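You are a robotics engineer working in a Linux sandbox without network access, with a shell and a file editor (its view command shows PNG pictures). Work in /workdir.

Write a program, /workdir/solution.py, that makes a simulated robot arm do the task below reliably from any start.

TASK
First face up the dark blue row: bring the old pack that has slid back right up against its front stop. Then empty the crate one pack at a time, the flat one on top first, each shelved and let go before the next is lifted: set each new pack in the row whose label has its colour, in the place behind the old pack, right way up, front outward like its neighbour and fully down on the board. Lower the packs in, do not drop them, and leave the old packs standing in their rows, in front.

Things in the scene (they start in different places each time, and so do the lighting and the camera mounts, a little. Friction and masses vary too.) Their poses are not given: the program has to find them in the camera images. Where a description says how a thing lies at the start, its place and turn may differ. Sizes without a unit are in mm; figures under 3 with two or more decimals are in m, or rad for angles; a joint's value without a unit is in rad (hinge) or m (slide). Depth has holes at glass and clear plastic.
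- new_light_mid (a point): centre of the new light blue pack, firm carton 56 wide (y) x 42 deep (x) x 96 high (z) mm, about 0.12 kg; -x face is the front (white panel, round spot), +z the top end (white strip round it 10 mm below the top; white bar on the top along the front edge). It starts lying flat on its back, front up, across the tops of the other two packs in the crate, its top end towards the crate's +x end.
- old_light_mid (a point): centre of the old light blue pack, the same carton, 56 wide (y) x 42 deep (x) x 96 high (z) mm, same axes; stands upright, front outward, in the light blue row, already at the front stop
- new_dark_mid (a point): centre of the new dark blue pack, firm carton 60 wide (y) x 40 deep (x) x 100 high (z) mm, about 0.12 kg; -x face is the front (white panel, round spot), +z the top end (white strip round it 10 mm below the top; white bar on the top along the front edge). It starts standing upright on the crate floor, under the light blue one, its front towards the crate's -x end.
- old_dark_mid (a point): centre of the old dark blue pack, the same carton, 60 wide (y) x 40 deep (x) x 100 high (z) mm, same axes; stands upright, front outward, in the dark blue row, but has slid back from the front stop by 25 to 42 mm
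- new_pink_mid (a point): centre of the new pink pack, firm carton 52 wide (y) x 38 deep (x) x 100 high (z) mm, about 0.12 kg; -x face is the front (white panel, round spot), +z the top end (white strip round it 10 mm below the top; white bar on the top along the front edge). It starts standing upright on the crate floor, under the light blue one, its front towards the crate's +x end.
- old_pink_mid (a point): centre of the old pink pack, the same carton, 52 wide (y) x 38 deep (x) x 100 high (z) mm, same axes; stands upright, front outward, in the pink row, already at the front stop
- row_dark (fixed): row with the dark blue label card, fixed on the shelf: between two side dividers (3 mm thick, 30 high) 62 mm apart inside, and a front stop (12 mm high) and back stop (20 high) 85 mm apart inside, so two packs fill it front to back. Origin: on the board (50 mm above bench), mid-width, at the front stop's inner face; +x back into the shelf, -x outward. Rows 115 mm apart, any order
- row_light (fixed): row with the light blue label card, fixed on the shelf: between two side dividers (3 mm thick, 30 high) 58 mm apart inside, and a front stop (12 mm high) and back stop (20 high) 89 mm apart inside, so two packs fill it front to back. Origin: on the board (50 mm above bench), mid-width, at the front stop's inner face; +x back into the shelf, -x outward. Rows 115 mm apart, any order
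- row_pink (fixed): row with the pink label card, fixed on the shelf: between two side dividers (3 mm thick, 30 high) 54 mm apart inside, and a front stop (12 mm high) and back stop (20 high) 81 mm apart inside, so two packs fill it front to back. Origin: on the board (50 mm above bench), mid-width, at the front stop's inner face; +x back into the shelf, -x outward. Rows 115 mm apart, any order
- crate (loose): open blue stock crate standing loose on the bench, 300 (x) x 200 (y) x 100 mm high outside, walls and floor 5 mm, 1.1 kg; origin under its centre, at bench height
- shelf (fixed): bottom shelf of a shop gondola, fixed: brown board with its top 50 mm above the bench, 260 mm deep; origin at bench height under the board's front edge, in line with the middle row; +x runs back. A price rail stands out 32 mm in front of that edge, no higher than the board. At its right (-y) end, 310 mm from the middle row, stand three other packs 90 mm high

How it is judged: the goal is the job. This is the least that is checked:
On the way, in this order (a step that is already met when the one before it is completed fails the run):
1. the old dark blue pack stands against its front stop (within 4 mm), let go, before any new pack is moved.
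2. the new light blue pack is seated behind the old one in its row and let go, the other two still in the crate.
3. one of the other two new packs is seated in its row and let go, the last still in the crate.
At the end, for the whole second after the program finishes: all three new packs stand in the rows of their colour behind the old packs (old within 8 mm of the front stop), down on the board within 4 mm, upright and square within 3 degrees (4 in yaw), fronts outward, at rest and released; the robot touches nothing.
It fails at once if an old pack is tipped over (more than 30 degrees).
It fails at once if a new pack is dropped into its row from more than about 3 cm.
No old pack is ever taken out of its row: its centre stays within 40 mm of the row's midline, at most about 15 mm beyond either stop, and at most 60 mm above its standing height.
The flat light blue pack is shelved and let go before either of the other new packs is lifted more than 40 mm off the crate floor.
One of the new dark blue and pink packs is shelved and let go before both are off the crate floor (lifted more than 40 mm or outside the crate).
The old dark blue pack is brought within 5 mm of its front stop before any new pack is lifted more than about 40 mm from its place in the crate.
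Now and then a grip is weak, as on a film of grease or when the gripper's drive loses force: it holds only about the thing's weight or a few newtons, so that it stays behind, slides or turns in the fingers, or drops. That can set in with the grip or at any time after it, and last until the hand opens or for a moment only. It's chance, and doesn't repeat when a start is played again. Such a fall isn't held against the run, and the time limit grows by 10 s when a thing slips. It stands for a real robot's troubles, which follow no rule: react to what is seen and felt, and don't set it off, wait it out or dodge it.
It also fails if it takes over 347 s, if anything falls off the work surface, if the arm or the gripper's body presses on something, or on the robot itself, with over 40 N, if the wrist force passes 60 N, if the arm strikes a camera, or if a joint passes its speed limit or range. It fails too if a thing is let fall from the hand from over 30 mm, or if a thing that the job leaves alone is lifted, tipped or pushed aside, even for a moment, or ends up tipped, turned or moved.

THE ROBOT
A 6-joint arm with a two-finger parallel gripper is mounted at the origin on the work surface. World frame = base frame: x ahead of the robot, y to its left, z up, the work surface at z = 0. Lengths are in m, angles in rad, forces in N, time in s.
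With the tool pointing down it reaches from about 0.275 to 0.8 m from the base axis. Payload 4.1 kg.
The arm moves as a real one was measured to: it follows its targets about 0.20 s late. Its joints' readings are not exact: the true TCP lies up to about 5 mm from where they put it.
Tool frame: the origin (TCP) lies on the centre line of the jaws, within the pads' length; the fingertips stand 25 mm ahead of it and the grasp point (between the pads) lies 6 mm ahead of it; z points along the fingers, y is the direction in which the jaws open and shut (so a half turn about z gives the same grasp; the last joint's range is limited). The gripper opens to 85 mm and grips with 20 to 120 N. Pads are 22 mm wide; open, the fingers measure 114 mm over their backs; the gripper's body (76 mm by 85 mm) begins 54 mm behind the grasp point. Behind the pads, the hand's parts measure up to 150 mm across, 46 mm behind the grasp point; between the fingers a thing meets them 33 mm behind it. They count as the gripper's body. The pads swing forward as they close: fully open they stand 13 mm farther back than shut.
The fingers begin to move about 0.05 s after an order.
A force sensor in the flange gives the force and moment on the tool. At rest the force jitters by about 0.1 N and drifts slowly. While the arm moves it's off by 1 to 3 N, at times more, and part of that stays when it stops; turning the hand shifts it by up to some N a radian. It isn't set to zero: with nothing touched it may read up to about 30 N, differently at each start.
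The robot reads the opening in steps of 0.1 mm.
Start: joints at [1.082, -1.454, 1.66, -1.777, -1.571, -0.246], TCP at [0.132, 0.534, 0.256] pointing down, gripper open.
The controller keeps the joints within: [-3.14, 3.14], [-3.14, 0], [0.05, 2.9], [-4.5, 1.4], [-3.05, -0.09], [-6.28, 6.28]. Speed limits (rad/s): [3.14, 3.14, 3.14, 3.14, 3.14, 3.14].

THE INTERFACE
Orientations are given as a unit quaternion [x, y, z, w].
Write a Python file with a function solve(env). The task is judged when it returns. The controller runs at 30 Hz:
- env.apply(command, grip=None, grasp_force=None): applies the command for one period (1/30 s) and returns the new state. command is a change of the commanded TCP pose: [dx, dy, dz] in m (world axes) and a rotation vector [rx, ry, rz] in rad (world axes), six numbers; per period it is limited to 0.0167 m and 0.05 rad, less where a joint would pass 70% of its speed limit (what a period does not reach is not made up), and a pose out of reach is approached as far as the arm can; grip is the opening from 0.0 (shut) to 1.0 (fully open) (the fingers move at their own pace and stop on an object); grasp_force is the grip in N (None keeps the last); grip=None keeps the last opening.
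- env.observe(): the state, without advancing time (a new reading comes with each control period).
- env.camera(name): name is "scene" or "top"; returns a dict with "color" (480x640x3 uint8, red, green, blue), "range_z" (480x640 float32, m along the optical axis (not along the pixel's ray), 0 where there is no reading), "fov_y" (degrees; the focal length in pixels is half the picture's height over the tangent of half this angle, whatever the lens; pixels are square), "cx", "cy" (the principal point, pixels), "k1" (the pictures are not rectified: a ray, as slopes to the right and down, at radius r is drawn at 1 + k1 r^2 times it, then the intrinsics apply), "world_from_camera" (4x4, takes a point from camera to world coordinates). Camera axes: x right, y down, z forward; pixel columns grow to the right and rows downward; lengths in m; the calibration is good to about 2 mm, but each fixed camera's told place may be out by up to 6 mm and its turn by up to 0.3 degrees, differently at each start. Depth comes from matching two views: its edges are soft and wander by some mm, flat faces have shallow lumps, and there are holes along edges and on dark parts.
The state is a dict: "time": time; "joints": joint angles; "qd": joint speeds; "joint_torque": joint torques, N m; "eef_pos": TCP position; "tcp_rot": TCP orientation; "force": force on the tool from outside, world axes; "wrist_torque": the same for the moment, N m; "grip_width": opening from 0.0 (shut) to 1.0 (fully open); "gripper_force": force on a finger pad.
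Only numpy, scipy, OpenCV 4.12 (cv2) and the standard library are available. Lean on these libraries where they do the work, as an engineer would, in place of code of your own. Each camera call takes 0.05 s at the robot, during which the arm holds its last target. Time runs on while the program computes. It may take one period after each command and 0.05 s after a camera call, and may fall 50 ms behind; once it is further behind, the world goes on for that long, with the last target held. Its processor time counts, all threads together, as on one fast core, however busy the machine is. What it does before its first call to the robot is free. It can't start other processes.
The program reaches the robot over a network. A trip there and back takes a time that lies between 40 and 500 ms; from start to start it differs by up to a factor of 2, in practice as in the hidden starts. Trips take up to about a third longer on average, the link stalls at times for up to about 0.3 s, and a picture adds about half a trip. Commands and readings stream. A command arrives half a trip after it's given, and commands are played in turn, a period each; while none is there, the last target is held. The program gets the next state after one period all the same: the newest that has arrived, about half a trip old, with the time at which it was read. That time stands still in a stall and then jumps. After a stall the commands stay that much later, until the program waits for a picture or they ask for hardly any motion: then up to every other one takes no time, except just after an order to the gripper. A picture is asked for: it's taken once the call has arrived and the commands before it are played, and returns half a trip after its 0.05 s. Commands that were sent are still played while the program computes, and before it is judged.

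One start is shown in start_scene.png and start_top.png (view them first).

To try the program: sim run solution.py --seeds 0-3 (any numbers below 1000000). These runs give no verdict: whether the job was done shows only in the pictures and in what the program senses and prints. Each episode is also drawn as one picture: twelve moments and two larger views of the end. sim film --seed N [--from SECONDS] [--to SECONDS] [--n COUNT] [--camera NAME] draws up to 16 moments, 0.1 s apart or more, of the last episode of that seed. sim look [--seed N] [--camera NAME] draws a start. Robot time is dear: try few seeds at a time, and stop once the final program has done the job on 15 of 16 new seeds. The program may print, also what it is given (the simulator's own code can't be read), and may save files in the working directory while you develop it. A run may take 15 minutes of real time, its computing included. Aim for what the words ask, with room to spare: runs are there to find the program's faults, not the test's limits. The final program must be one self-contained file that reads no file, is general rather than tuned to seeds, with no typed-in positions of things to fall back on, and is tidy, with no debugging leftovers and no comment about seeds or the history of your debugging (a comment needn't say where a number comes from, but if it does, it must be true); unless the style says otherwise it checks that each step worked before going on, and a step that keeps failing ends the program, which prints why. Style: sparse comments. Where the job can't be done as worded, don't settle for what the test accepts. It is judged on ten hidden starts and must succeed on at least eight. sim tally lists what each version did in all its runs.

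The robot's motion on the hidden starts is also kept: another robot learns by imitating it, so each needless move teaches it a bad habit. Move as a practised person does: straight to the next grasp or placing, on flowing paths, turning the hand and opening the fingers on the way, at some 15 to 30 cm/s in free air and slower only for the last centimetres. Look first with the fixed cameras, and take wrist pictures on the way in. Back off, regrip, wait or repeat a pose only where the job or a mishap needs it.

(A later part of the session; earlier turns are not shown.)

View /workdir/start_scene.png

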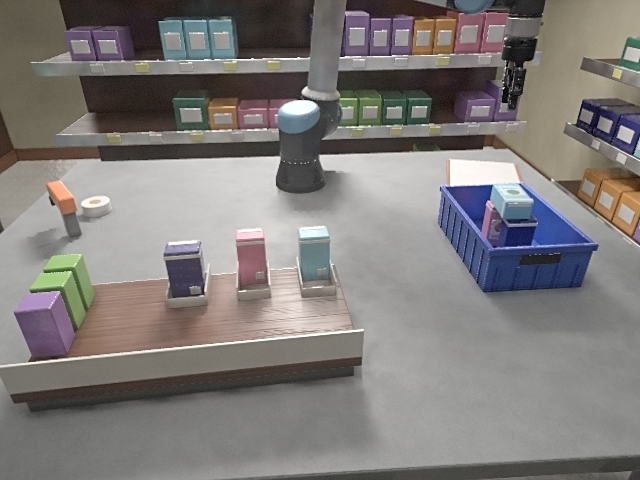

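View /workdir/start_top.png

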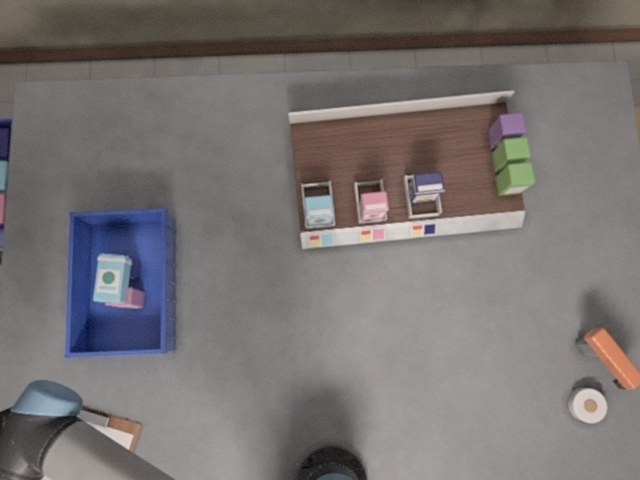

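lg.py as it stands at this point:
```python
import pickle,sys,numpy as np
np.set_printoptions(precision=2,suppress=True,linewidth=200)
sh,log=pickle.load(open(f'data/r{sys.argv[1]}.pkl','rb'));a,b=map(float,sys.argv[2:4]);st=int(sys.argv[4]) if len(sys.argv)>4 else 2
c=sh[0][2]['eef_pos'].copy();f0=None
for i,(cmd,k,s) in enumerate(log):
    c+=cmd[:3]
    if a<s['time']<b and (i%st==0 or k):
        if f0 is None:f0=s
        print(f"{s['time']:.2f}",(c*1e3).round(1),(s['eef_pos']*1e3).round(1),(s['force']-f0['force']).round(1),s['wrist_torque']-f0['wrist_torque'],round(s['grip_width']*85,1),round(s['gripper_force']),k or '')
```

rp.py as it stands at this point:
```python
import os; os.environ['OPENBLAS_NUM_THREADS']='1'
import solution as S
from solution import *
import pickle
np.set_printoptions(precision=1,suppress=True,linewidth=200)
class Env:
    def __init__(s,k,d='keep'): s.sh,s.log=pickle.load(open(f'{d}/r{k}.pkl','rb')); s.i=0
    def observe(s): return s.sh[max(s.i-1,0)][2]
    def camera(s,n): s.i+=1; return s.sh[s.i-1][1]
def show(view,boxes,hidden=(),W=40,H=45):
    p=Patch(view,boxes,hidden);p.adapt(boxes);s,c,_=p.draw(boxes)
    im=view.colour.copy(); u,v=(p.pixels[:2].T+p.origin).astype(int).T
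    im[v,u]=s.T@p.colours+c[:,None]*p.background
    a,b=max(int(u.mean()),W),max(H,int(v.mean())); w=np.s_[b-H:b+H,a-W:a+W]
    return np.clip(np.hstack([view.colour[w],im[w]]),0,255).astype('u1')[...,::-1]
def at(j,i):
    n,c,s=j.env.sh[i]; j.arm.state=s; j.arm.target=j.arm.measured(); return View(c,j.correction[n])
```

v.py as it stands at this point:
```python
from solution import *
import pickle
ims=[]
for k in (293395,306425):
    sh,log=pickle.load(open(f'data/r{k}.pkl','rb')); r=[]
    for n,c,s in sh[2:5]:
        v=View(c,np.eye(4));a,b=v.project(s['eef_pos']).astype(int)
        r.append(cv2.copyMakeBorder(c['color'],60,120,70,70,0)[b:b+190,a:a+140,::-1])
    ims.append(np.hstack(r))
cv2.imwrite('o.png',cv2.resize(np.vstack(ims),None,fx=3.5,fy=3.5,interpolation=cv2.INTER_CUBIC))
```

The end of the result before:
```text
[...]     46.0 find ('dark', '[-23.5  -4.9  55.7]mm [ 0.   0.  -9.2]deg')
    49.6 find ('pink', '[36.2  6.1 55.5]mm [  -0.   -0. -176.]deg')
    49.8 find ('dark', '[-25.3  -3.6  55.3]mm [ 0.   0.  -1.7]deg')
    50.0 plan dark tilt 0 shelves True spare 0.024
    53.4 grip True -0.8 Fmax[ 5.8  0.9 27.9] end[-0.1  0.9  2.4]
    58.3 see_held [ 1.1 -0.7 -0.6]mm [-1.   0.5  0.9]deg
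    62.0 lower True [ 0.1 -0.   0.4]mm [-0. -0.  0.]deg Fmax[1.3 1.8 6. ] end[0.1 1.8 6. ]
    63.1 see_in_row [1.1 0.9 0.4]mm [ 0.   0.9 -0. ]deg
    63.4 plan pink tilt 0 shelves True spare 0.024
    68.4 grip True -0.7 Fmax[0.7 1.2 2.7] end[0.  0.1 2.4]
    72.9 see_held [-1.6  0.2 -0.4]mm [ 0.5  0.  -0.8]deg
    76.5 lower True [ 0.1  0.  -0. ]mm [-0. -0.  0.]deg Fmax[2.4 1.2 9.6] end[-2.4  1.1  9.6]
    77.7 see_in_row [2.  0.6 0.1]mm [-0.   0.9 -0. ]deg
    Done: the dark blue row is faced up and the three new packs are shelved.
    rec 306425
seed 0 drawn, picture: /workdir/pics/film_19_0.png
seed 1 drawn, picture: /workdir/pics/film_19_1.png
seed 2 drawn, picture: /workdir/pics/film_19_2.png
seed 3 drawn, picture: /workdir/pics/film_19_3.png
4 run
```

```bash
cd /workdir; mkdir -p k2; cp data/r*.pkl k2/; python3 lg.py 299472 38.6 48.3 4; python3 lg.py 293395 23.9 28 4; python3 lg.py 281966 45 49 8;  sim film --seed 1 --from 45 --to 58.6 --n 16; cat > v.py <<'E'
from rp import *
import sys
ims=[]
for a in sys.argv[2:]:
    k,i=a.split(':');n,c,s=Env(k,sys.argv[1]).sh[int(i)];im=c['color'][...,::-1].copy();cv2.putText(im,f"{a} {s['time']:.1f}",(5,470),0,.6,(0,255,255));ims.append(im)
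while len(ims)%3: ims.append(ims[0]*0)
cv2.imwrite('o.png',np.vstack([np.hstack(ims[i:i+3]) for i in range(0,len(ims),3)]))
E
python3 v.py k2 281966:5 281966:-5 281966:-4 281966:-2 281966:-1 299472:-1 306425:7 306425:8 306425:9
```

View /workdir/o.png

```text
38.68 [ 535.5 -172.5  161.3] [ 535.7 -172.5  174.7] [0. 0. 0.] [0. 0. 0.] 59.3 44 
38.81 [ 535.5 -172.5  161.3] [ 535.5 -172.5  170.2] [-0.4 -0.3  0.1] [-0.01 -0.   -0.01] 59.3 44 
38.97 [ 535.5 -172.5  161.3] [ 535.4 -172.5  165.1] [-0.1  0.4  0.1] [-0.01 -0.01 -0.  ] 59.3 44 
39.15 [ 535.7 -172.5  164.8] [ 536.1 -172.8  163.7] [-2.2  3.  23.2] [ 0.04  0.63 -0.04] 59.3 46 
39.31 [ 535.5 -172.5  167.1] [ 536.6 -173.3  163.9] [ 0.   0.8 26.4] [-0.58 -0.06  0.04] 59.3 47 
39.44 [ 535.5 -171.4  167.1] [ 536.6 -173.3  163.8] [-0.1  1.  27.2] [-0.54  0.01  0.04] 59.3 47 
39.58 [ 535.6 -171.2  167.1] [ 536.6 -173.3  163.8] [-0.   1.2 27.3] [-0.51  0.04  0.04] 59.3 47 
39.67 [ 535.6 -171.2  167.1] [ 536.6 -173.3  163.8] [-0.2  1.2 27.5] [-0.52  0.04  0.04] 59.3 47 
39.81 [ 535.6 -171.2  167.1] [ 536.2 -173.   164.4] [ 0.2 -1.8  8.4] [-0.75 -0.26  0.04] 59.3 45 
39.87 [ 535.6 -171.2  167.1] [ 535.8 -172.7  164.7] [-0.4 -0.3  1.1] [-0.09 -0.03 -0.  ] 59.3 44 
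40.00 [ 535.6 -171.2  166.7] [ 535.5 -172.5  166.1] [-0.3  0.1 -0.2] [-0.02 -0.01 -0.01] 59.3 44 
40.23 [ 535.6 -171.2  164.2] [ 535.5 -171.5  166.9] [-0.6 -0.1 -0.3] [-0.02  0.01 -0.01] 59.3 44 
40.35 [ 535.6 -171.2  161.7] [ 535.5 -171.3  167. ] [-0.3 -0.5 -0.4] [-0.03 -0.01 -0.01] 59.3 44 
40.48 [ 535.6 -171.2  161.3] [ 535.5 -171.2  167. ] [-0.6 -0.4 -0. ] [-0.02 -0.   -0.01] 59.3 44 
40.62 [ 535.6 -171.2  161.3] [ 535.5 -171.2  167. ] [-0.4 -0.2 -0.2] [-0.02  0.   -0.01] 59.3 44 
40.77 [ 535.6 -171.2  161.3] [ 535.5 -171.2  166.7] [-0.7 -0.3 -0.1] [-0.02  0.    0.  ] 59.3 44 
40.89 [ 535.6 -171.2  161.3] [ 535.5 -171.2  165.3] [-0.8  0.2  0.2] [-0.01  0.   -0.01] 59.3 44 
41.02 [ 535.6 -171.2  161.3] [ 535.5 -171.2  163.2] [-0.8 -0.4  0.2] [-0.2   0.01 -0.01] 59.3 44 
41.17 [ 535.6 -171.2  161.2] [ 535.5 -171.2  161.8] [-0.5 -0.7  0.1] [-0.23  0.01 -0.02] 59.3 44 
41.31 [ 535.6 -171.2  158.6] [ 535.5 -171.3  161.4] [-0.2 -0.7  0.2] [-0.24 -0.   -0.02] 59.3 44 
41.44 [ 535.6 -171.2  153.3] [ 535.5 -171.3  161.3] [-0.3 -0.6  0.3] [-0.22  0.01 -0.02] 59.3 44 
41.58 [ 535.6 -171.2  148. ] [ 535.5 -171.3  161.3] [-0.5 -0.9  0. ] [-0.21  0.01 -0.03] 59.3 44 
41.70 [ 535.6 -171.2  142.7] [ 535.5 -171.3  161.3] [-0.2 -0.7  0.3] [-0.23  0.01 -0.02] 59.3 44 
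41.83 [ 535.6 -171.2  138.4] [ 535.5 -171.3  161. ] [-0.4 -0.9  0.4] [-0.19  0.01 -0.02] 59.3 44 
41.92 [ 535.6 -171.2  135.7] [ 535.6 -171.3  159.8] [-0.1 -1.2  0.8] [-0.21 -0.01 -0.02] 59.3 44 
42.06 [ 535.6 -171.2  134.3] [ 535.5 -171.3  156.1] [ 0.  -1.2  0.2] [-0.28  0.02 -0.03] 59.3 44 
42.24 [ 535.6 -171.3  152.7] [ 535.5 -171.3  151.5] [-1.6 -0.8  0.9] [-0.21  0.59 -0.07] 59.3 44 
42.33 [ 535.6 -171.3  154.6] [ 535.4 -171.3  148.5] [-2.5 -1.4  1.4] [-0.2   0.71 -0.08] 59.3 44 
42.39 [ 535.6 -171.3  162.4] [ 535.4 -171.3  146.1] [-2.7 -0.7  1.3] [-0.19  0.72 -0.09] 59.3 44 
42.52 [ 535.6 -171.3  178.6] [ 535.3 -171.3  141.4] [-2.7 -1.3  1.1] [-0.23  0.69 -0.08] 59.3 44 
42.67 [ 536.9 -171.6  200.9] [ 535.3 -171.3  137.4] [-2.1 -0.9  1.1] [-0.24  0.68 -0.09] 59.3 44 
42.90 [ 541.  -172.3  228.2] [ 535.2 -171.3  138.6] [-1.1 -0.6 -2. ] [-0.39  0.27 -0.07] 59.3 44 
43.03 [ 545.5 -173.1  250.1] [ 535.4 -171.3  148.4] [-3.   0.  -0.1] [-0.03  0.86 -0.08] 59.3 44 
43.16 [ 547.3 -173.5  258.5] [ 535.4 -171.3  154.7] [-0.  -0.3 -1.1] [-0.21 -0.02 -0.01] 59.3 44 
43.29 [ 547.4 -173.5  258.9] [ 535.6 -171.3  165.1] [-0.6 -1.4 -0.3] [-0.02  0.02  0.01] 59.3 44 
43.37 [ 547.4 -173.5  258.9] [ 535.7 -171.3  173.5] [-0.5  0.3 -1.2] [-0.02  0.02 -0.  ] 59.3 44 
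43.50 [ 547.4 -173.5  258.9] [ 537.  -171.6  193.4] [-0.2  0.3 -0.5] [-0.01  0.03 -0.  ] 59.3 44 
43.70 [ 547.4 -173.5  258.9] [ 542.3 -172.7  229.8] [ 0.2 -0.5  0.4] [-0.03 -0.01 -0.  ] 59.3 44 
43.83 [ 547.4 -173.5  258.9] [ 545.5 -173.3  247.6] [-0.4 -0.3  0.9] [-0.05 -0.02 -0.01] 59.3 44 
43.88 [ 547.4 -173.5  258.9] [ 546.1 -173.4  251. ] [ 0.2 -0.9  0.6] [-0.03 -0.03 -0.01] 59.3 44 
44.85 [ 547.4 -173.5  258.9] [ 547.4 -173.4  258.8] [-0.6 -0.1 -0.3] [-0.03  0.01  0.  ] 59.3 44 
44.98 [ 547.  -173.4  254.5] [ 547.4 -173.5  258.8] [-0.6 -0.3 -0.7] [-0.03  0.   -0.  ] 59.3 44 
45.12 [ 545.3 -173.3  239. ] [ 547.4 -173.4  258.8] [-0.6 -0.4 -0.5] [-0.04  0.01 -0.01] 59.3 44 
45.29 [ 542.8 -173.1  219.2] [ 547.4 -173.4  258.8] [-0.7 -0.3 -0.5] [-0.04  0.01 -0.01] 59.3 44 
45.42 [ 539.3 -172.9  199.7] [ 547.4 -173.5  258.8] [-0.8 -0.3 -0.4] [-0.04  0.   -0.01] 59.3 44 
45.56 [ 536.7 -172.7  183.6] [ 547.4 -173.4  258.8] [-0.7 -0.6 -0.5] [-0.03  0.01 -0.  ] 59.3 44 
45.68 [ 536.2 -172.6  173.4] [ 547.3 -173.5  257.8] [-0.9 -0.4  0.1] [-0.03 -0.   -0.01] 59.3 44 
45.82 [ 536.2 -172.6  167.1] [ 546.6 -173.5  250.8] [-0.4 -0.2  0.8] [-0.01  0.   -0.  ] 59.3 44 
45.99 [ 536.2 -172.6  163.3] [ 544.4 -173.3  231.3] [-0.5 -0.5 -0.7] [-0.03  0.01 -0.01] 59.3 44 
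46.12 [ 536.2 -172.6  161.7] [ 542.5 -173.2  217.8] [-0.8 -1.   1. ] [-0.04 -0.02 -0.  ] 59.3 44 
46.25 [ 536.2 -172.6  161.6] [ 539.7 -173.   200.9] [-0.2 -0.4  0.1] [-0.04  0.01 -0.01] 59.3 44 
46.37 [ 536.2 -172.6  161.6] [ 537.6 -172.7  188.6] [-0.9 -0.  -1. ] [-0.03  0.02 -0.02] 59.3 44 
46.51 [ 536.2 -172.6  161.6] [ 536.7 -172.7  178.9] [-0.4  0.3 -0.5] [-0.06  0.    0.01] 59.3 44 
46.64 [ 536.2 -172.6  161.6] [ 536.3 -172.6  171.4] [-0.2 -0.3  0.3] [-0.04 -0.02 -0.01] 59.3 44 
46.79 [ 536.2 -172.6  161.6] [ 536.2 -172.6  165.7] [-0.4  0.   0.5] [-0.04 -0.02 -0.01] 59.3 44 
46.89 [ 536.2 -172.6  161.6] [ 536.2 -172.5  163.4] [-0.3  0.5  0.6] [ 0.08 -0.02 -0.01] 59.3 44 
47.02 [ 536.2 -172.6  161.5] [ 536.2 -172.5  162.1] [-0.6  0.4  0.2] [ 0.12 -0.02 -0.02] 59.3 44 
47.12 [ 536.2 -172.6  158.8] [ 536.2 -172.5  161.7] [-0.3  0.4  0.3] [ 0.15 -0.02 -0.02] 59.3 44 
47.25 [ 536.2 -172.6  153.6] [ 536.2 -172.5  161.5] [-0.6  0.7  0.4] [ 0.15 -0.02 -0.02] 59.3 44 
47.38 [ 536.2 -172.6  148.2] [ 536.2 -172.5  161.5] [-0.5  0.7  0.4] [ 0.16 -0.02 -0.03] 59.3 44 
47.52 [ 536.2 -172.6  142.9] [ 536.2 -172.5  161.5] [-0.3  0.4  0.4] [ 0.15 -0.02 -0.02] 59.3 44 
47.62 [ 536.2 -172.6  138.6] [ 536.2 -172.5  161.5] [-0.4  0.6  0.4] [ 0.16 -0.02 -0.01] 59.3 44 
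47.86 [ 536.2 -172.6  135.9] [ 536.2 -172.5  160.3] [0.2 1.  0.7] [ 0.21 -0.03 -0.03] 59.3 44 
47.98 [ 536.2 -172.6  134.5] [ 536.2 -172.5  157.4] [0.2 1.2 0.4] [ 0.26 -0.05 -0.03] 59.3 44 
23.93 [ 670.8 -255.2  165.9] [ 675.7 -255.9  213.7] [0. 0. 0.] [0. 0. 0.] 54.9 49 
24.03 [ 670.8 -255.2  165.9] [ 673.6 -255.6  200.5] [0.5 0.1 0. ] [0.02 0.02 0.  ] 54.9 49 
24.17 [ 670.8 -255.2  165.9] [ 671.7 -255.4  186.6] [1.1 1.3 0.4] [0.   0.04 0.  ] 54.9 49 
24.38 [ 670.8 -255.2  165.9] [ 670.9 -255.3  173.1] [0.6 0.6 0.8] [0.   0.02 0.  ] 54.9 49 
24.51 [ 671.1 -255.3  171.8] [ 671.6 -255.4  171.4] [-3.5  2.7 26.2] [ 1.36 -2.31  0.41] 54.9 53 
24.62 [ 670.8 -255.2  171.7] [ 672.1 -255.5  171. ] [-3.3  2.8 33.1] [ 1.64 -3.26  0.46] 54.9 53 
24.74 [ 670.7 -256.3  171.7] [ 670.7 -256.2  167.2] [-0.3 -7.4  0.7] [-2.3   0.16 -1.32] 54.9 50 
24.91 [ 670.7 -256.5  171.2] [ 670.6 -256.3  166.2] [ 0.1 -6.4  2.4] [-2.1  -0.05 -1.2 ] 54.9 50 
25.05 [ 670.7 -256.5  168.7] [ 670.5 -256.3  166.6] [ 0.3 -7.  -1.5] [-2.26  0.32 -1.27] 54.9 50 
25.18 [ 670.7 -256.5  166.3] [ 670.6 -256.3  169.7] [ 1.  -6.  -0.8] [-2.06  0.24 -1.13] 54.9 50 
25.22 [ 670.7 -256.5  165.9] [ 670.6 -256.3  170.2] [ 0.7 -5.9 -0.8] [-2.01  0.24 -1.11] 54.9 50 
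25.29 [ 670.7 -256.5  165.9] [ 670.6 -256.2  170.9] [ 0.5 -5.3 -1.1] [-1.82  0.21 -0.99] 54.9 50 
25.56 [ 670.7 -256.5  165.9] [ 670.7 -256.5  171.5] [ 0.6 -0.6  1.6] [-0.25 -0.16 -0.16] 54.9 50 
25.72 [ 670.7 -256.5  165.9] [ 670.6 -256.8  170.4] [ 0.5 -1.8  1.1] [-0.63 -0.03 -0.36] 54.9 50 
25.81 [ 670.7 -256.5  165.9] [ 670.6 -256.8  168.8] [ 0.7 -1.4  1.1] [-0.64 -0.01 -0.38] 54.9 50 
25.88 [ 670.7 -256.5  165.9] [ 670.6 -256.8  167.6] [ 1.1 -1.6  1. ] [-0.65 -0.02 -0.38] 54.9 50 
26.04 [ 670.7 -256.5  165.8] [ 670.6 -256.8  166.2] [ 0.8 -1.5  1.3] [-0.64 -0.01 -0.36] 54.9 50 
26.18 [ 670.7 -256.5  163.1] [ 670.6 -256.8  165.9] [ 0.9 -1.8  1.3] [-0.63 -0.01 -0.36] 54.9 50 
26.37 [ 670.7 -256.5  157.9] [ 670.6 -256.8  165.9] [ 0.8 -1.7  1.1] [-0.63 -0.02 -0.37] 54.9 50 
26.37 [ 670.7 -256.5  152.5] [ 670.6 -256.8  165.9] [ 0.8 -1.7  1.1] [-0.63 -0.02 -0.37] 54.9 50 
26.61 [ 670.7 -256.5  147.2] [ 670.6 -256.8  165.8] [ 1.  -1.6  1.4] [-0.63 -0.02 -0.36] 54.9 50 
26.73 [ 670.7 -256.5  142.9] [ 670.6 -256.8  165.8] [ 0.5 -1.9  1.2] [-0.62 -0.02 -0.35] 54.9 50 
26.84 [ 670.7 -256.5  140.2] [ 670.6 -256.8  165.6] [ 0.9 -2.   1.4] [-0.62 -0.01 -0.35] 54.9 50 
26.98 [ 670.7 -256.5  138.8] [ 670.6 -256.8  164.6] [ 0.2 -1.8  1.3] [-0.58 -0.03 -0.34] 54.9 50 
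27.18 [ 670.7 -256.5  138.3] [ 670.6 -256.8  158.9] [ 1.  -1.4  1.1] [-0.6  -0.06 -0.35] 54.9 50 
27.32 [ 670.7 -256.5  137.7] [ 670.6 -256.8  153.5] [ 0.9 -1.1  1.3] [-0.6  -0.07 -0.36] 54.9 50 
27.45 [ 670.7 -256.5  137.2] [ 670.6 -256.8  148.4] [ 0.3 -1.6  1. ] [-0.59 -0.05 -0.36] 54.9 50 
27.58 [ 670.7 -256.5  136.7] [ 670.7 -256.8  144.2] [ 1.2 -0.4  8.2] [-0.36 -1.09 -0.15] 54.9 51 
27.68 [ 670.9 -256.8  144. ] [ 671.3 -256.9  143.7] [-1.3  1.7 20.5] [-0.06 -1.75  0.11] 54.9 52 {'grip': np.float64(0.8941176470588235)}
27.71 [ 670.9 -256.8  144. ] [ 671.5 -256.9  143.6] [-1.7  2.6 23.3] [ 0.01 -2.07  0.16] 54.9 52 
27.82 [ 670.9 -256.8  144. ] [ 671.9 -257.   143.2] [-2.3  4.1 29.4] [ 0.3  -2.78  0.35] 54.9 53 
27.96 [ 670.9 -256.8  144. ] [ 672.2 -256.8  142.9] [ 0.7  6.  31.8] [ 0.65 -3.98  0.6 ] 54.9 54 
45.20 [568.1 368.5  88.7] [568.1 368.4  88.7] [0. 0. 0.] [0. 0. 0.] 61.2 3 
45.45 [568.1 368.5  92.5] [568.3 368.6  89.2] [ 0.8 -0.2  1. ] [-0.15 -0.23  0.06] 59.9 39 
45.74 [571.  360.5 137.8] [568.3 368.6  89.2] [ 0.9 -0.2  1.2] [-0.13 -0.23  0.05] 59.9 39 
46.01 [581.9 330.5 204.1] [567.9 368.3  91.7] [ 1.  -0.2 -6.1] [-0.11 -0.31  0.03] 59.8 40 
46.27 [595.6 293.  253.6] [570.2 363.  124.9] [ 0.8  0.7 -5.9] [-0.05 -0.31  0.03] 59.8 40 
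46.51 [613.7 243.8 259.5] [578.7 342.  180.1] [ 1.   0.5 -2.7] [-0.19 -0.38  0.03] 59.8 40 
46.83 [632.3 192.9 259.5] [591.9 305.4 239.8] [ 2.8  1.3 -5.5] [-0.08 -0.31  0.05] 59.8 40 
47.10 [650.9 142.1 259.5] [608.3 259.8 257.6] [ 3.6  2.5 -5.6] [-0.13 -0.33  0.06] 59.8 40 
47.35 [669.5  91.2 259.5] [625.5 212.6 259.3] [ 3.2  1.3 -3.2] [-0.12 -0.36  0.07] 59.8 40 
47.59 [688.1  40.3 259.5] [642.3 166.6 259.4] [ 4.4  2.  -4.5] [-0.11 -0.38  0.08] 59.8 40 
47.90 [704.4  -4.1 259.5] [663.8 107.8 259.4] [ 4.4  4.1 -4.6] [-0.1  -0.37  0.1 ] 59.8 40 
48.17 [708.  -14.1 259.5] [682.5  57.  259.4] [ 4.9  4.7 -4.9] [-0.09 -0.39  0.11] 59.8 40 
48.42 [708.  -14.1 259.5] [699.2  10.8 259.4] [ 2.4  5.5 -5.5] [-0.17 -0.44  0.11] 59.8 40 
48.67 [708.  -14.1 259.5] [706.8 -10.7 259.3] [ 3.1  5.5 -5.7] [-0.14 -0.41  0.11] 59.8 40 
picture: /workdir/pics/part_0_1.png
```

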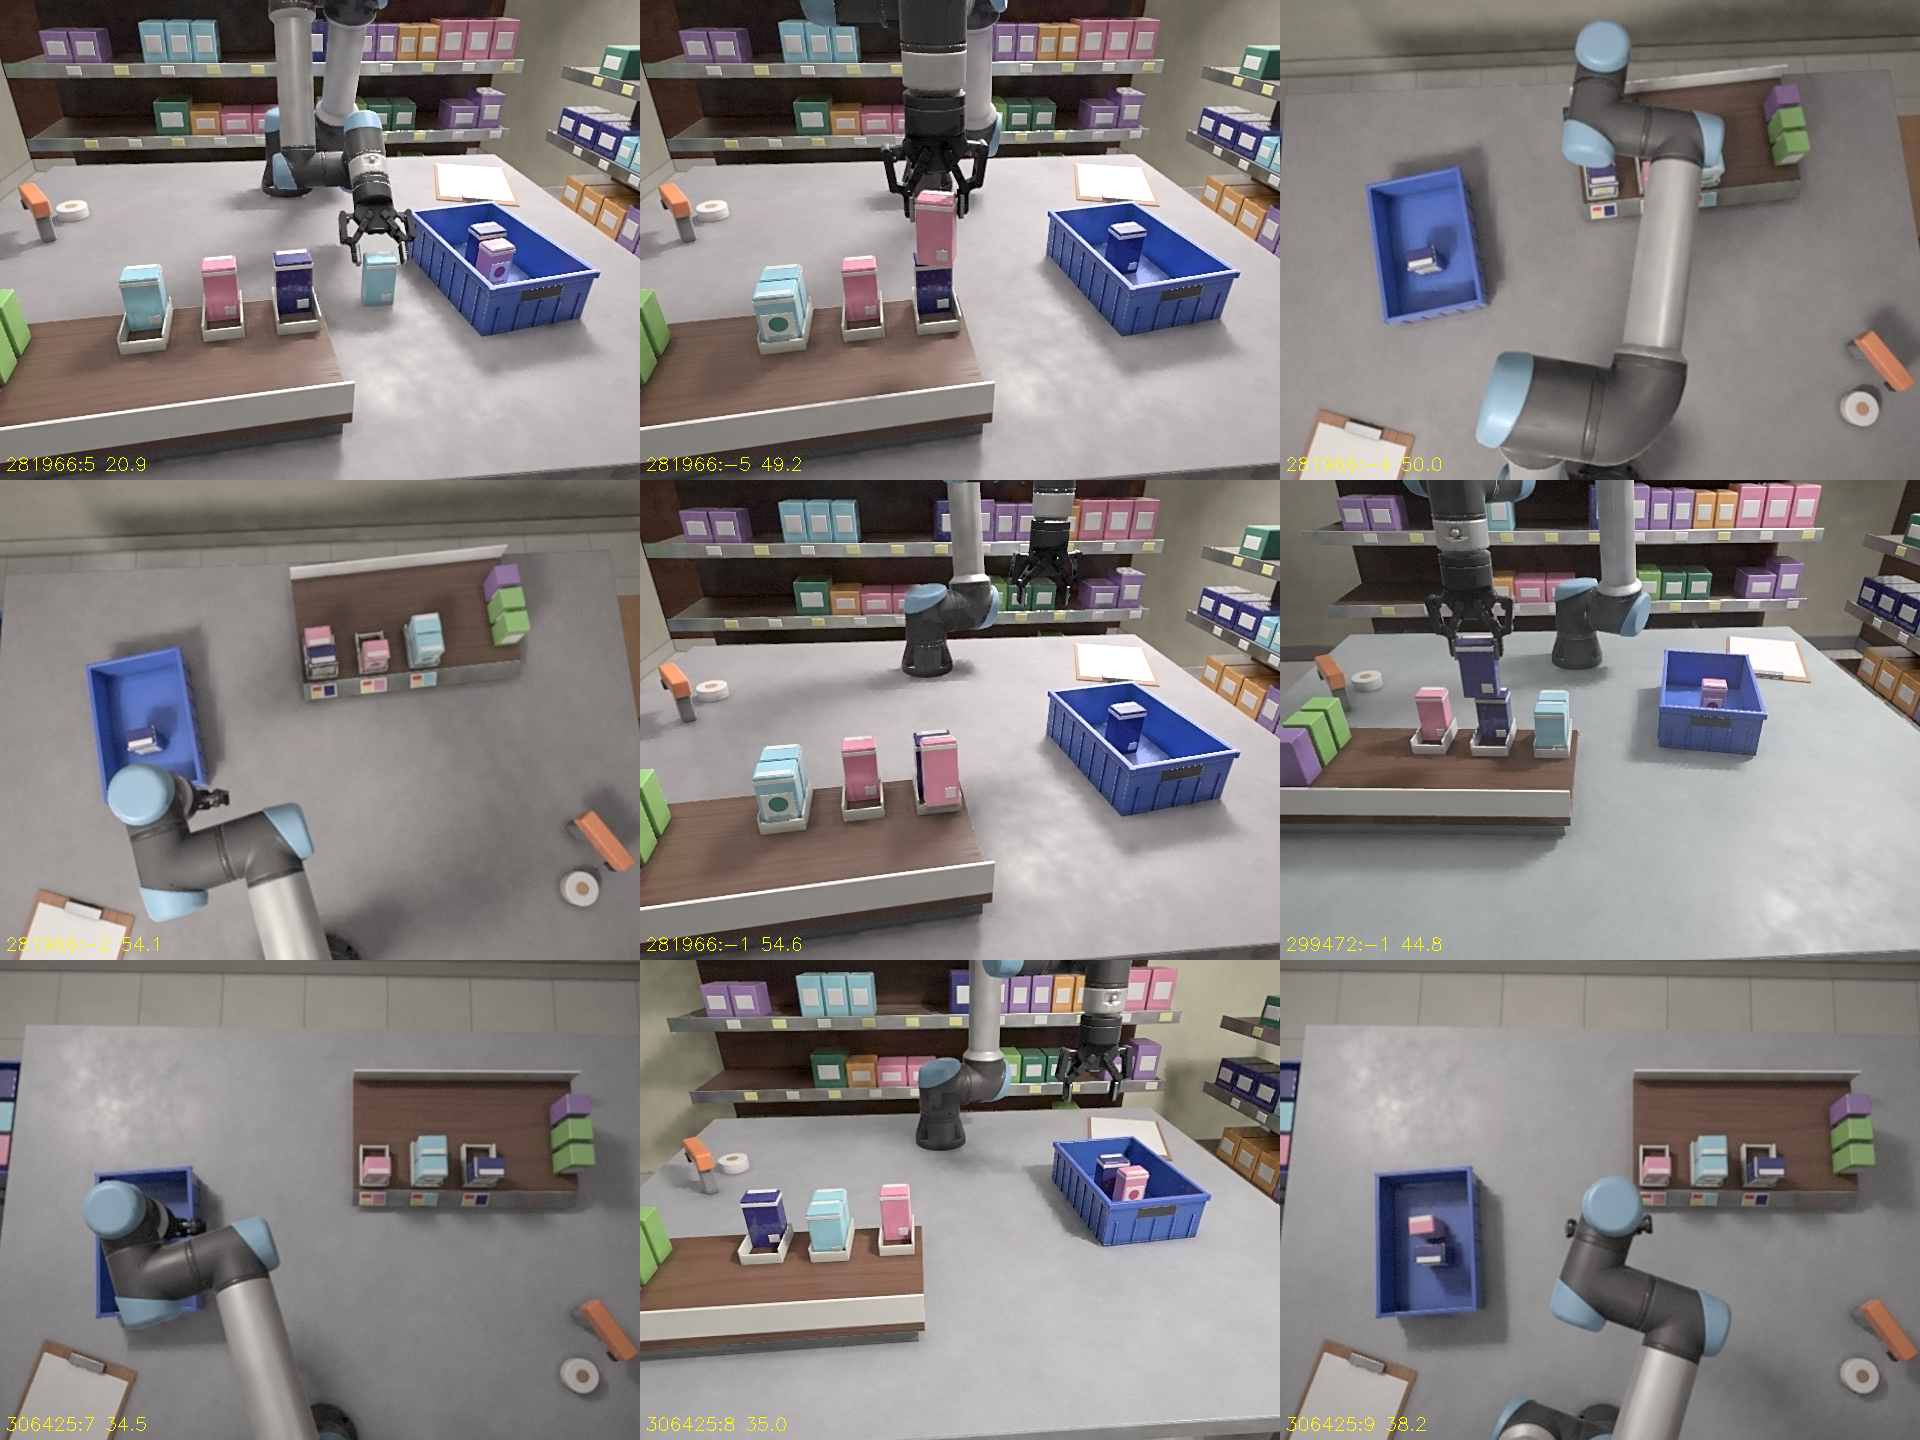

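```bash
cd /workdir; cat > t7.py <<'E'
from rp import *
ims=[]
for k,off in ((293395,[-.6,3.1,2.4]),(306425,[3.3,-.6,.5])):
    j=Job(Env(k,'k2'));j.survey();j.arm.offset=np.array(off)/1e3;j.old['dark']=j.rows['dark']@in_row('dark',0)
    tool=j.plan('light').tool;v=at(j,4)
    if (j.arm.target@inv(tool))[0,0]<.9: tool=tool@pose(rotvec=Z*np.pi)
    T=j.see_held(v,'light',tool);ims.append(show(v,[pack_box('light',T)],j.arm.boxes()[:6],W=40,H=50))
top=np.hstack(ims)
j=Job(Env(281966,'k2'));j.survey();r=[]
for i in (6,7):
    v=at(j,i)
    for p in ((0,0,.08),(0,-.233,.06)):
        a,b=v.project(world(j.crate,p)).astype(int);r.append(v.shot['color'][b-40:b+40,a-40:a+40,::-1])
    for p in ((-.03,.005,.105),(.022,-.008,.105)):
        a,b=v.project(world(j.crate,p)).astype(int);print(i,p,v.colour[b,a],v.hue[b,a],v.saturation[b,a])
cv2.imwrite('o.png',cv2.resize(np.vstack([top,np.hstack(r)]),None,fx=6,fy=6,interpolation=cv2.INTER_CUBIC))
E
python3 t7.py
```

View /workdir/o.png

```text
6 (-0.03, 0.005, 0.105) [ 81.6  78.9 132.2] 243.04549 0.40303427
6 (0.022, -0.008, 0.105) [229.8 160.4 178.8] 344.09082 0.30205253
7 (-0.03, 0.005, 0.105) [222.3 217.4 237.9] 254.26405 0.08625694
7 (0.022, -0.008, 0.105) [254.9 237.6 252.2] 309.41992 0.06783521
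```

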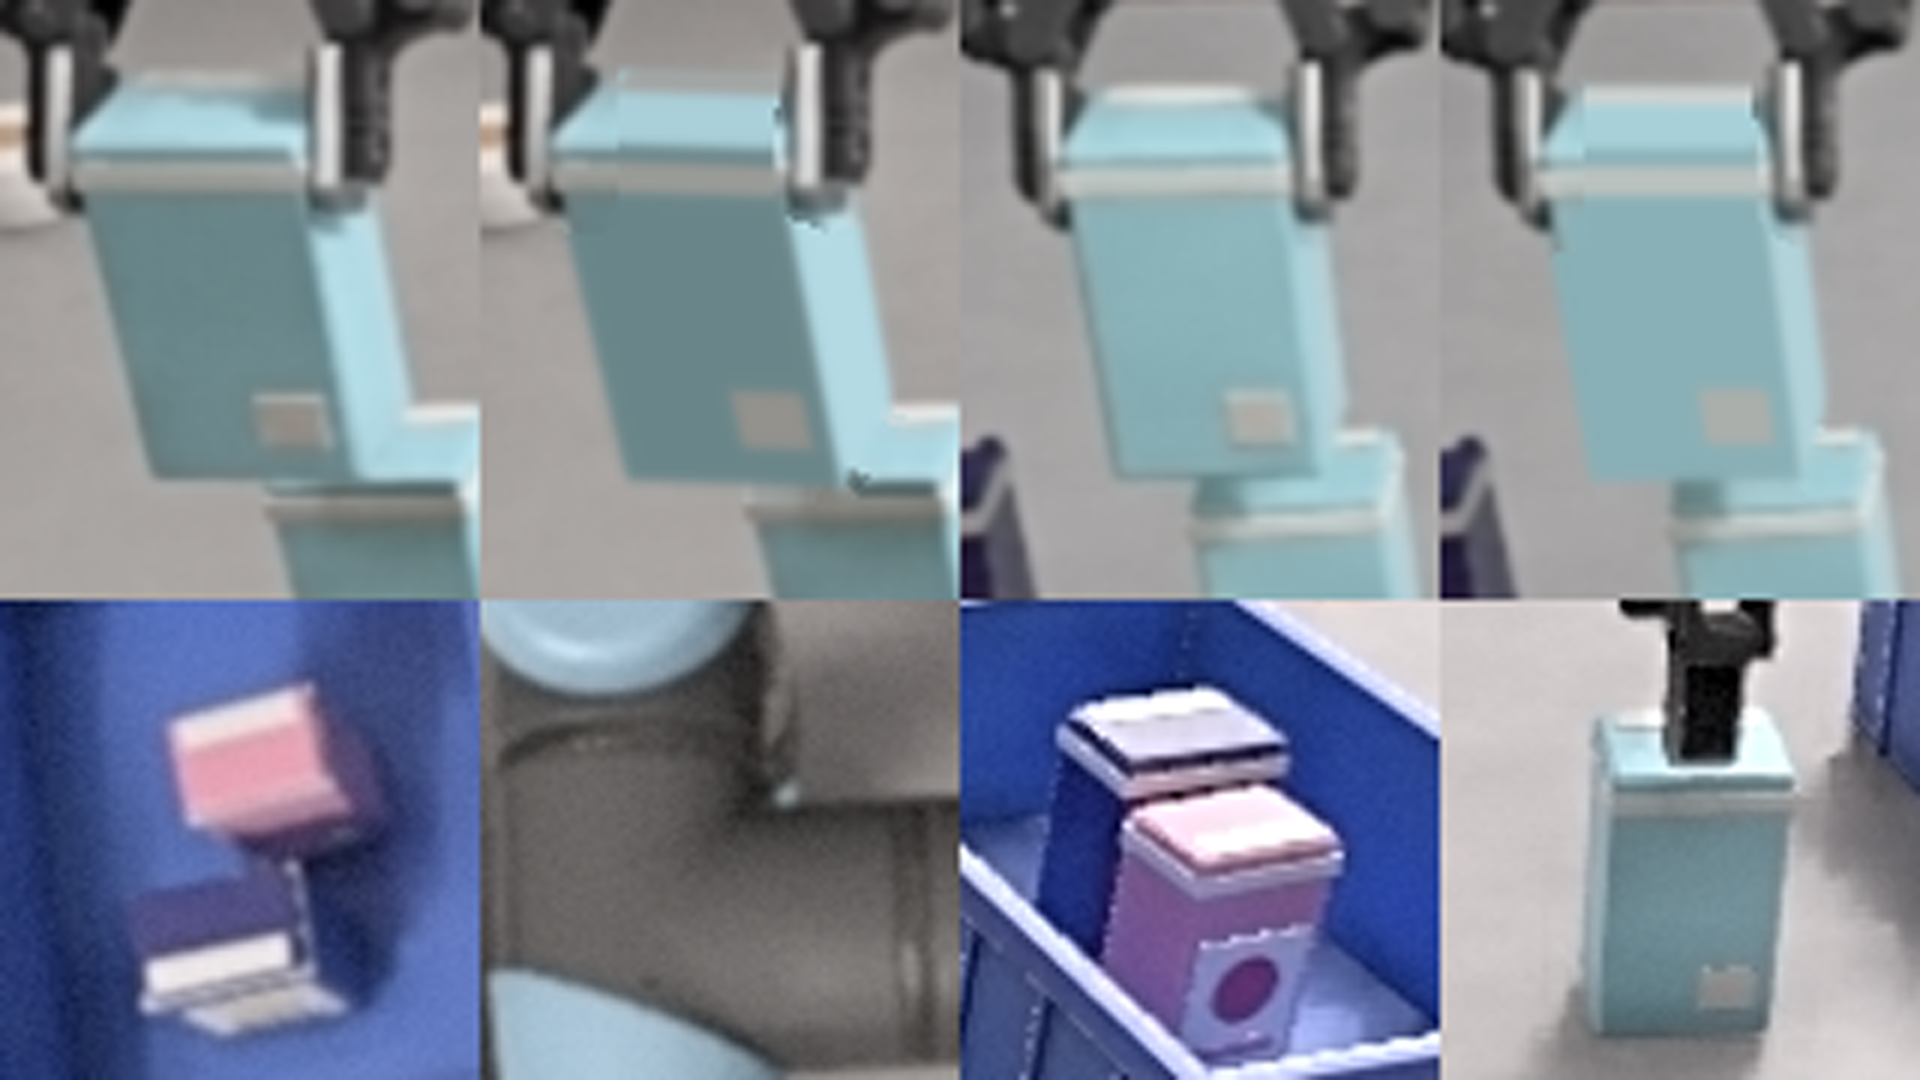

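```bash
cd /workdir; cat > t8.py <<'E'
from rp import *
j=Job(Env(281966,'k2'));j.survey();j.new={};j.old['dark']=j.rows['dark']@in_row('dark',0)
V=[at(j,6),at(j,7)]
free=[unexplained(v,j.obstacles(None)+j.arm.boxes()) for v in V]
ims=[]
for n,T in (('pink',pose((.026,-.008,.055),Z*3.35)),('dark',pose((-.035,.007,.055))),('light',pose((-.003,-.2325,.048),-Z*.2))):
    M=[pack_pixels(v,n,grown(f,2)) for v,f in zip(V,free)];s=Search(n,V,M);L=locate(V,n,j.obstacles(None),j.arm.boxes())
    print(n,s.value(j.crate@T),s.value(L),(inv(j.crate)@L)[:3,3]*1e3,np.degrees(rotvec(L)));r=[]
    for v,m in zip(V,M):
        a,b=v.project((j.crate@T)[:3,3]).astype(int);r+=[v.shot['color'][b-50:b+50,a-50:a+50,::-1],np.dstack([(m[b-50:b+50,a-50:a+50]+.5)*170]*3).astype('u1')]
    ims.append(np.hstack(r))
for ax in (0*X,X,Y,Z):
    B=[pack_box('light',L@pose(rotvec=ax*np.pi))];p=Patch(V[1],B,j.arm.boxes());p.adapt(B);print(p.area,p.parent,p.colours.min(1))
cv2.imwrite('o.png',cv2.resize(np.vstack(ims),None,fx=3.5,fy=3.5,interpolation=cv2.INTER_NEAREST))
E
python3 t8.py
cp dev.py probe.py; cat >> probe.py <<'E'
def _run(s):
    s.survey(); s.face_up(); a=s.arm
    a.move([(raised(a.target,.005),.03)]); a.settle(); a.grip(.06,20.)
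    for _ in range(20): a.tick()
    f0=a.wrench(); z0=a.target[2,3]
    for i in range(12):
        a.move([(raised(a.target,-.0008),.03)],blend=1)
        for _ in range(24): a.tick()
        f=(a.wrench(2)-f0)[2]; print(round((a.target[2,3]-z0)*1e3,1),round((a.measured()[2,3]-z0)*1e3,1),round(f,1))
        if f>45: break
Job.run=_run
E
sim run probe.py --seeds 6-7
```

View /workdir/o.png

```text
pink 0.000568286535685717 0.0006702399465752806 [-34.6   5.4  54.7] [0. 0. 7.]
dark 0.0019343602893434743 0.0017009639185389832 [-33.9   8.6  55. ] [0.  0.  7.7]
light 0.003264717951595356 0.0032970507697624445 [  -2.7 -232.4   48.3] [  0.    0.  175.4]
[576.8 117.7 603.3 121.3  11.9 107.1  28.2] [0 0 0 3 3 5 5] [100.1 137.5 110.2 159.8 134.9 204.6 211.4]
[579.8 103.9 614.  122.8  10.4 135.3] [0 0 0 3 3 5] [114.2  81.5 108.2 160.7  92.9 205.8]
[1115.7  103.9   78.2  122.8   10.4  135.3] [0 0 0 3 3 5] [110.8  82.7 104.2 161.5  90.1 206.1]
[1109.1  117.7   71.   121.3   11.9  114.7   20.6] [0 0 0 3 3 5 5] [105.3 135.6 133.4 158.8 141.1 205.4 208.9]
seed 6: ran (26.9 s, 0.59 s of it while the program computed)
  peaks (forces smoothed over 0.04 s; joint_speed as a share of its limit): {'wrist_N': 4.29, 'joint_speed': 0.23}
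  printed:
    1.9 survey (array([339.9, 363.6]), {'light': (array([ 455. , -189.7]), 1.5), 'dark': (array([458.4, -75. ]), 26.8), 'pink': (array([460.8,  39.9]), -0.0)})
    6.8 correct [ 3.6 -0.6  3.9]
    9.3 grip True -0.5 Fmax[1.1 1.7 2.4] end[0.7 0.2 2. ]
    12.2 see_in_row [-1.2 -1.3 -1. ]mm [-0. -1.  0.]deg
    14.4 grip True -0.5 Fmax[0.6 0.5 2. ] end[0.6 0.4 2. ]
    -0.8 -0.5 0.0
    -1.6 -1.3 0.2
    -2.4 -2.2 -0.1
    -3.2 -2.9 0.4
    -4.0 -3.7 0.3
    -4.8 -4.4 0.7
    -5.6 -5.2 0.6
    -6.4 -6.1 0.6
    -7.2 -6.7 0.3
    -8.0 -7.4 -0.0
    -8.8 -8.7 0.5
    -9.6 -9.4 0.4
    Done: the dark blue row is faced up and the three new packs are shelved.
    rec 319086
seed 7: ran (23.35 s, 0.48 s of it while the program computed)
  peaks (forces smoothed over 0.04 s; joint_speed as a share of its limit): {'wrist_N': 52.71, 'joint_speed': 0.23}
  printed:
    1.8 survey (array([406.1, 207.1]), {'light': (array([ 602.7, -170.2]), 1.6), 'dark': (array([ 597.5, -283. ]), 35.7), 'pink': (array([607.8, -54. ]), 2.3)})
    7.6 correct [3.6 2.7 0.3]
    9.9 grip True -0.6 Fmax[0.7 1.  4. ] end[-0.2 -0.4  2.6]
    12.9 see_in_row [ 0.3 -0.4 -0.6]mm [ 0.  -0.3  0. ]deg
    15.0 grip True -0.6 Fmax[ 3.8  3.9 21.8] end[0.  0.1 1.2]
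    -0.8 0.0 6.8
    -1.6 -0.1 13.4
    -2.4 -0.2 19.4
    -3.2 -0.3 26.7
    -4.0 -0.5 34.5
    -4.8 -0.6 41.2
    -5.6 -0.8 48.5
    Done: the dark blue row is faced up and the three new packs are shelved.
    rec 278762
seed 6 drawn, picture: /workdir/pics/film_21_6.png
seed 7 drawn, picture: /workdir/pics/film_21_7.png
2 run
```

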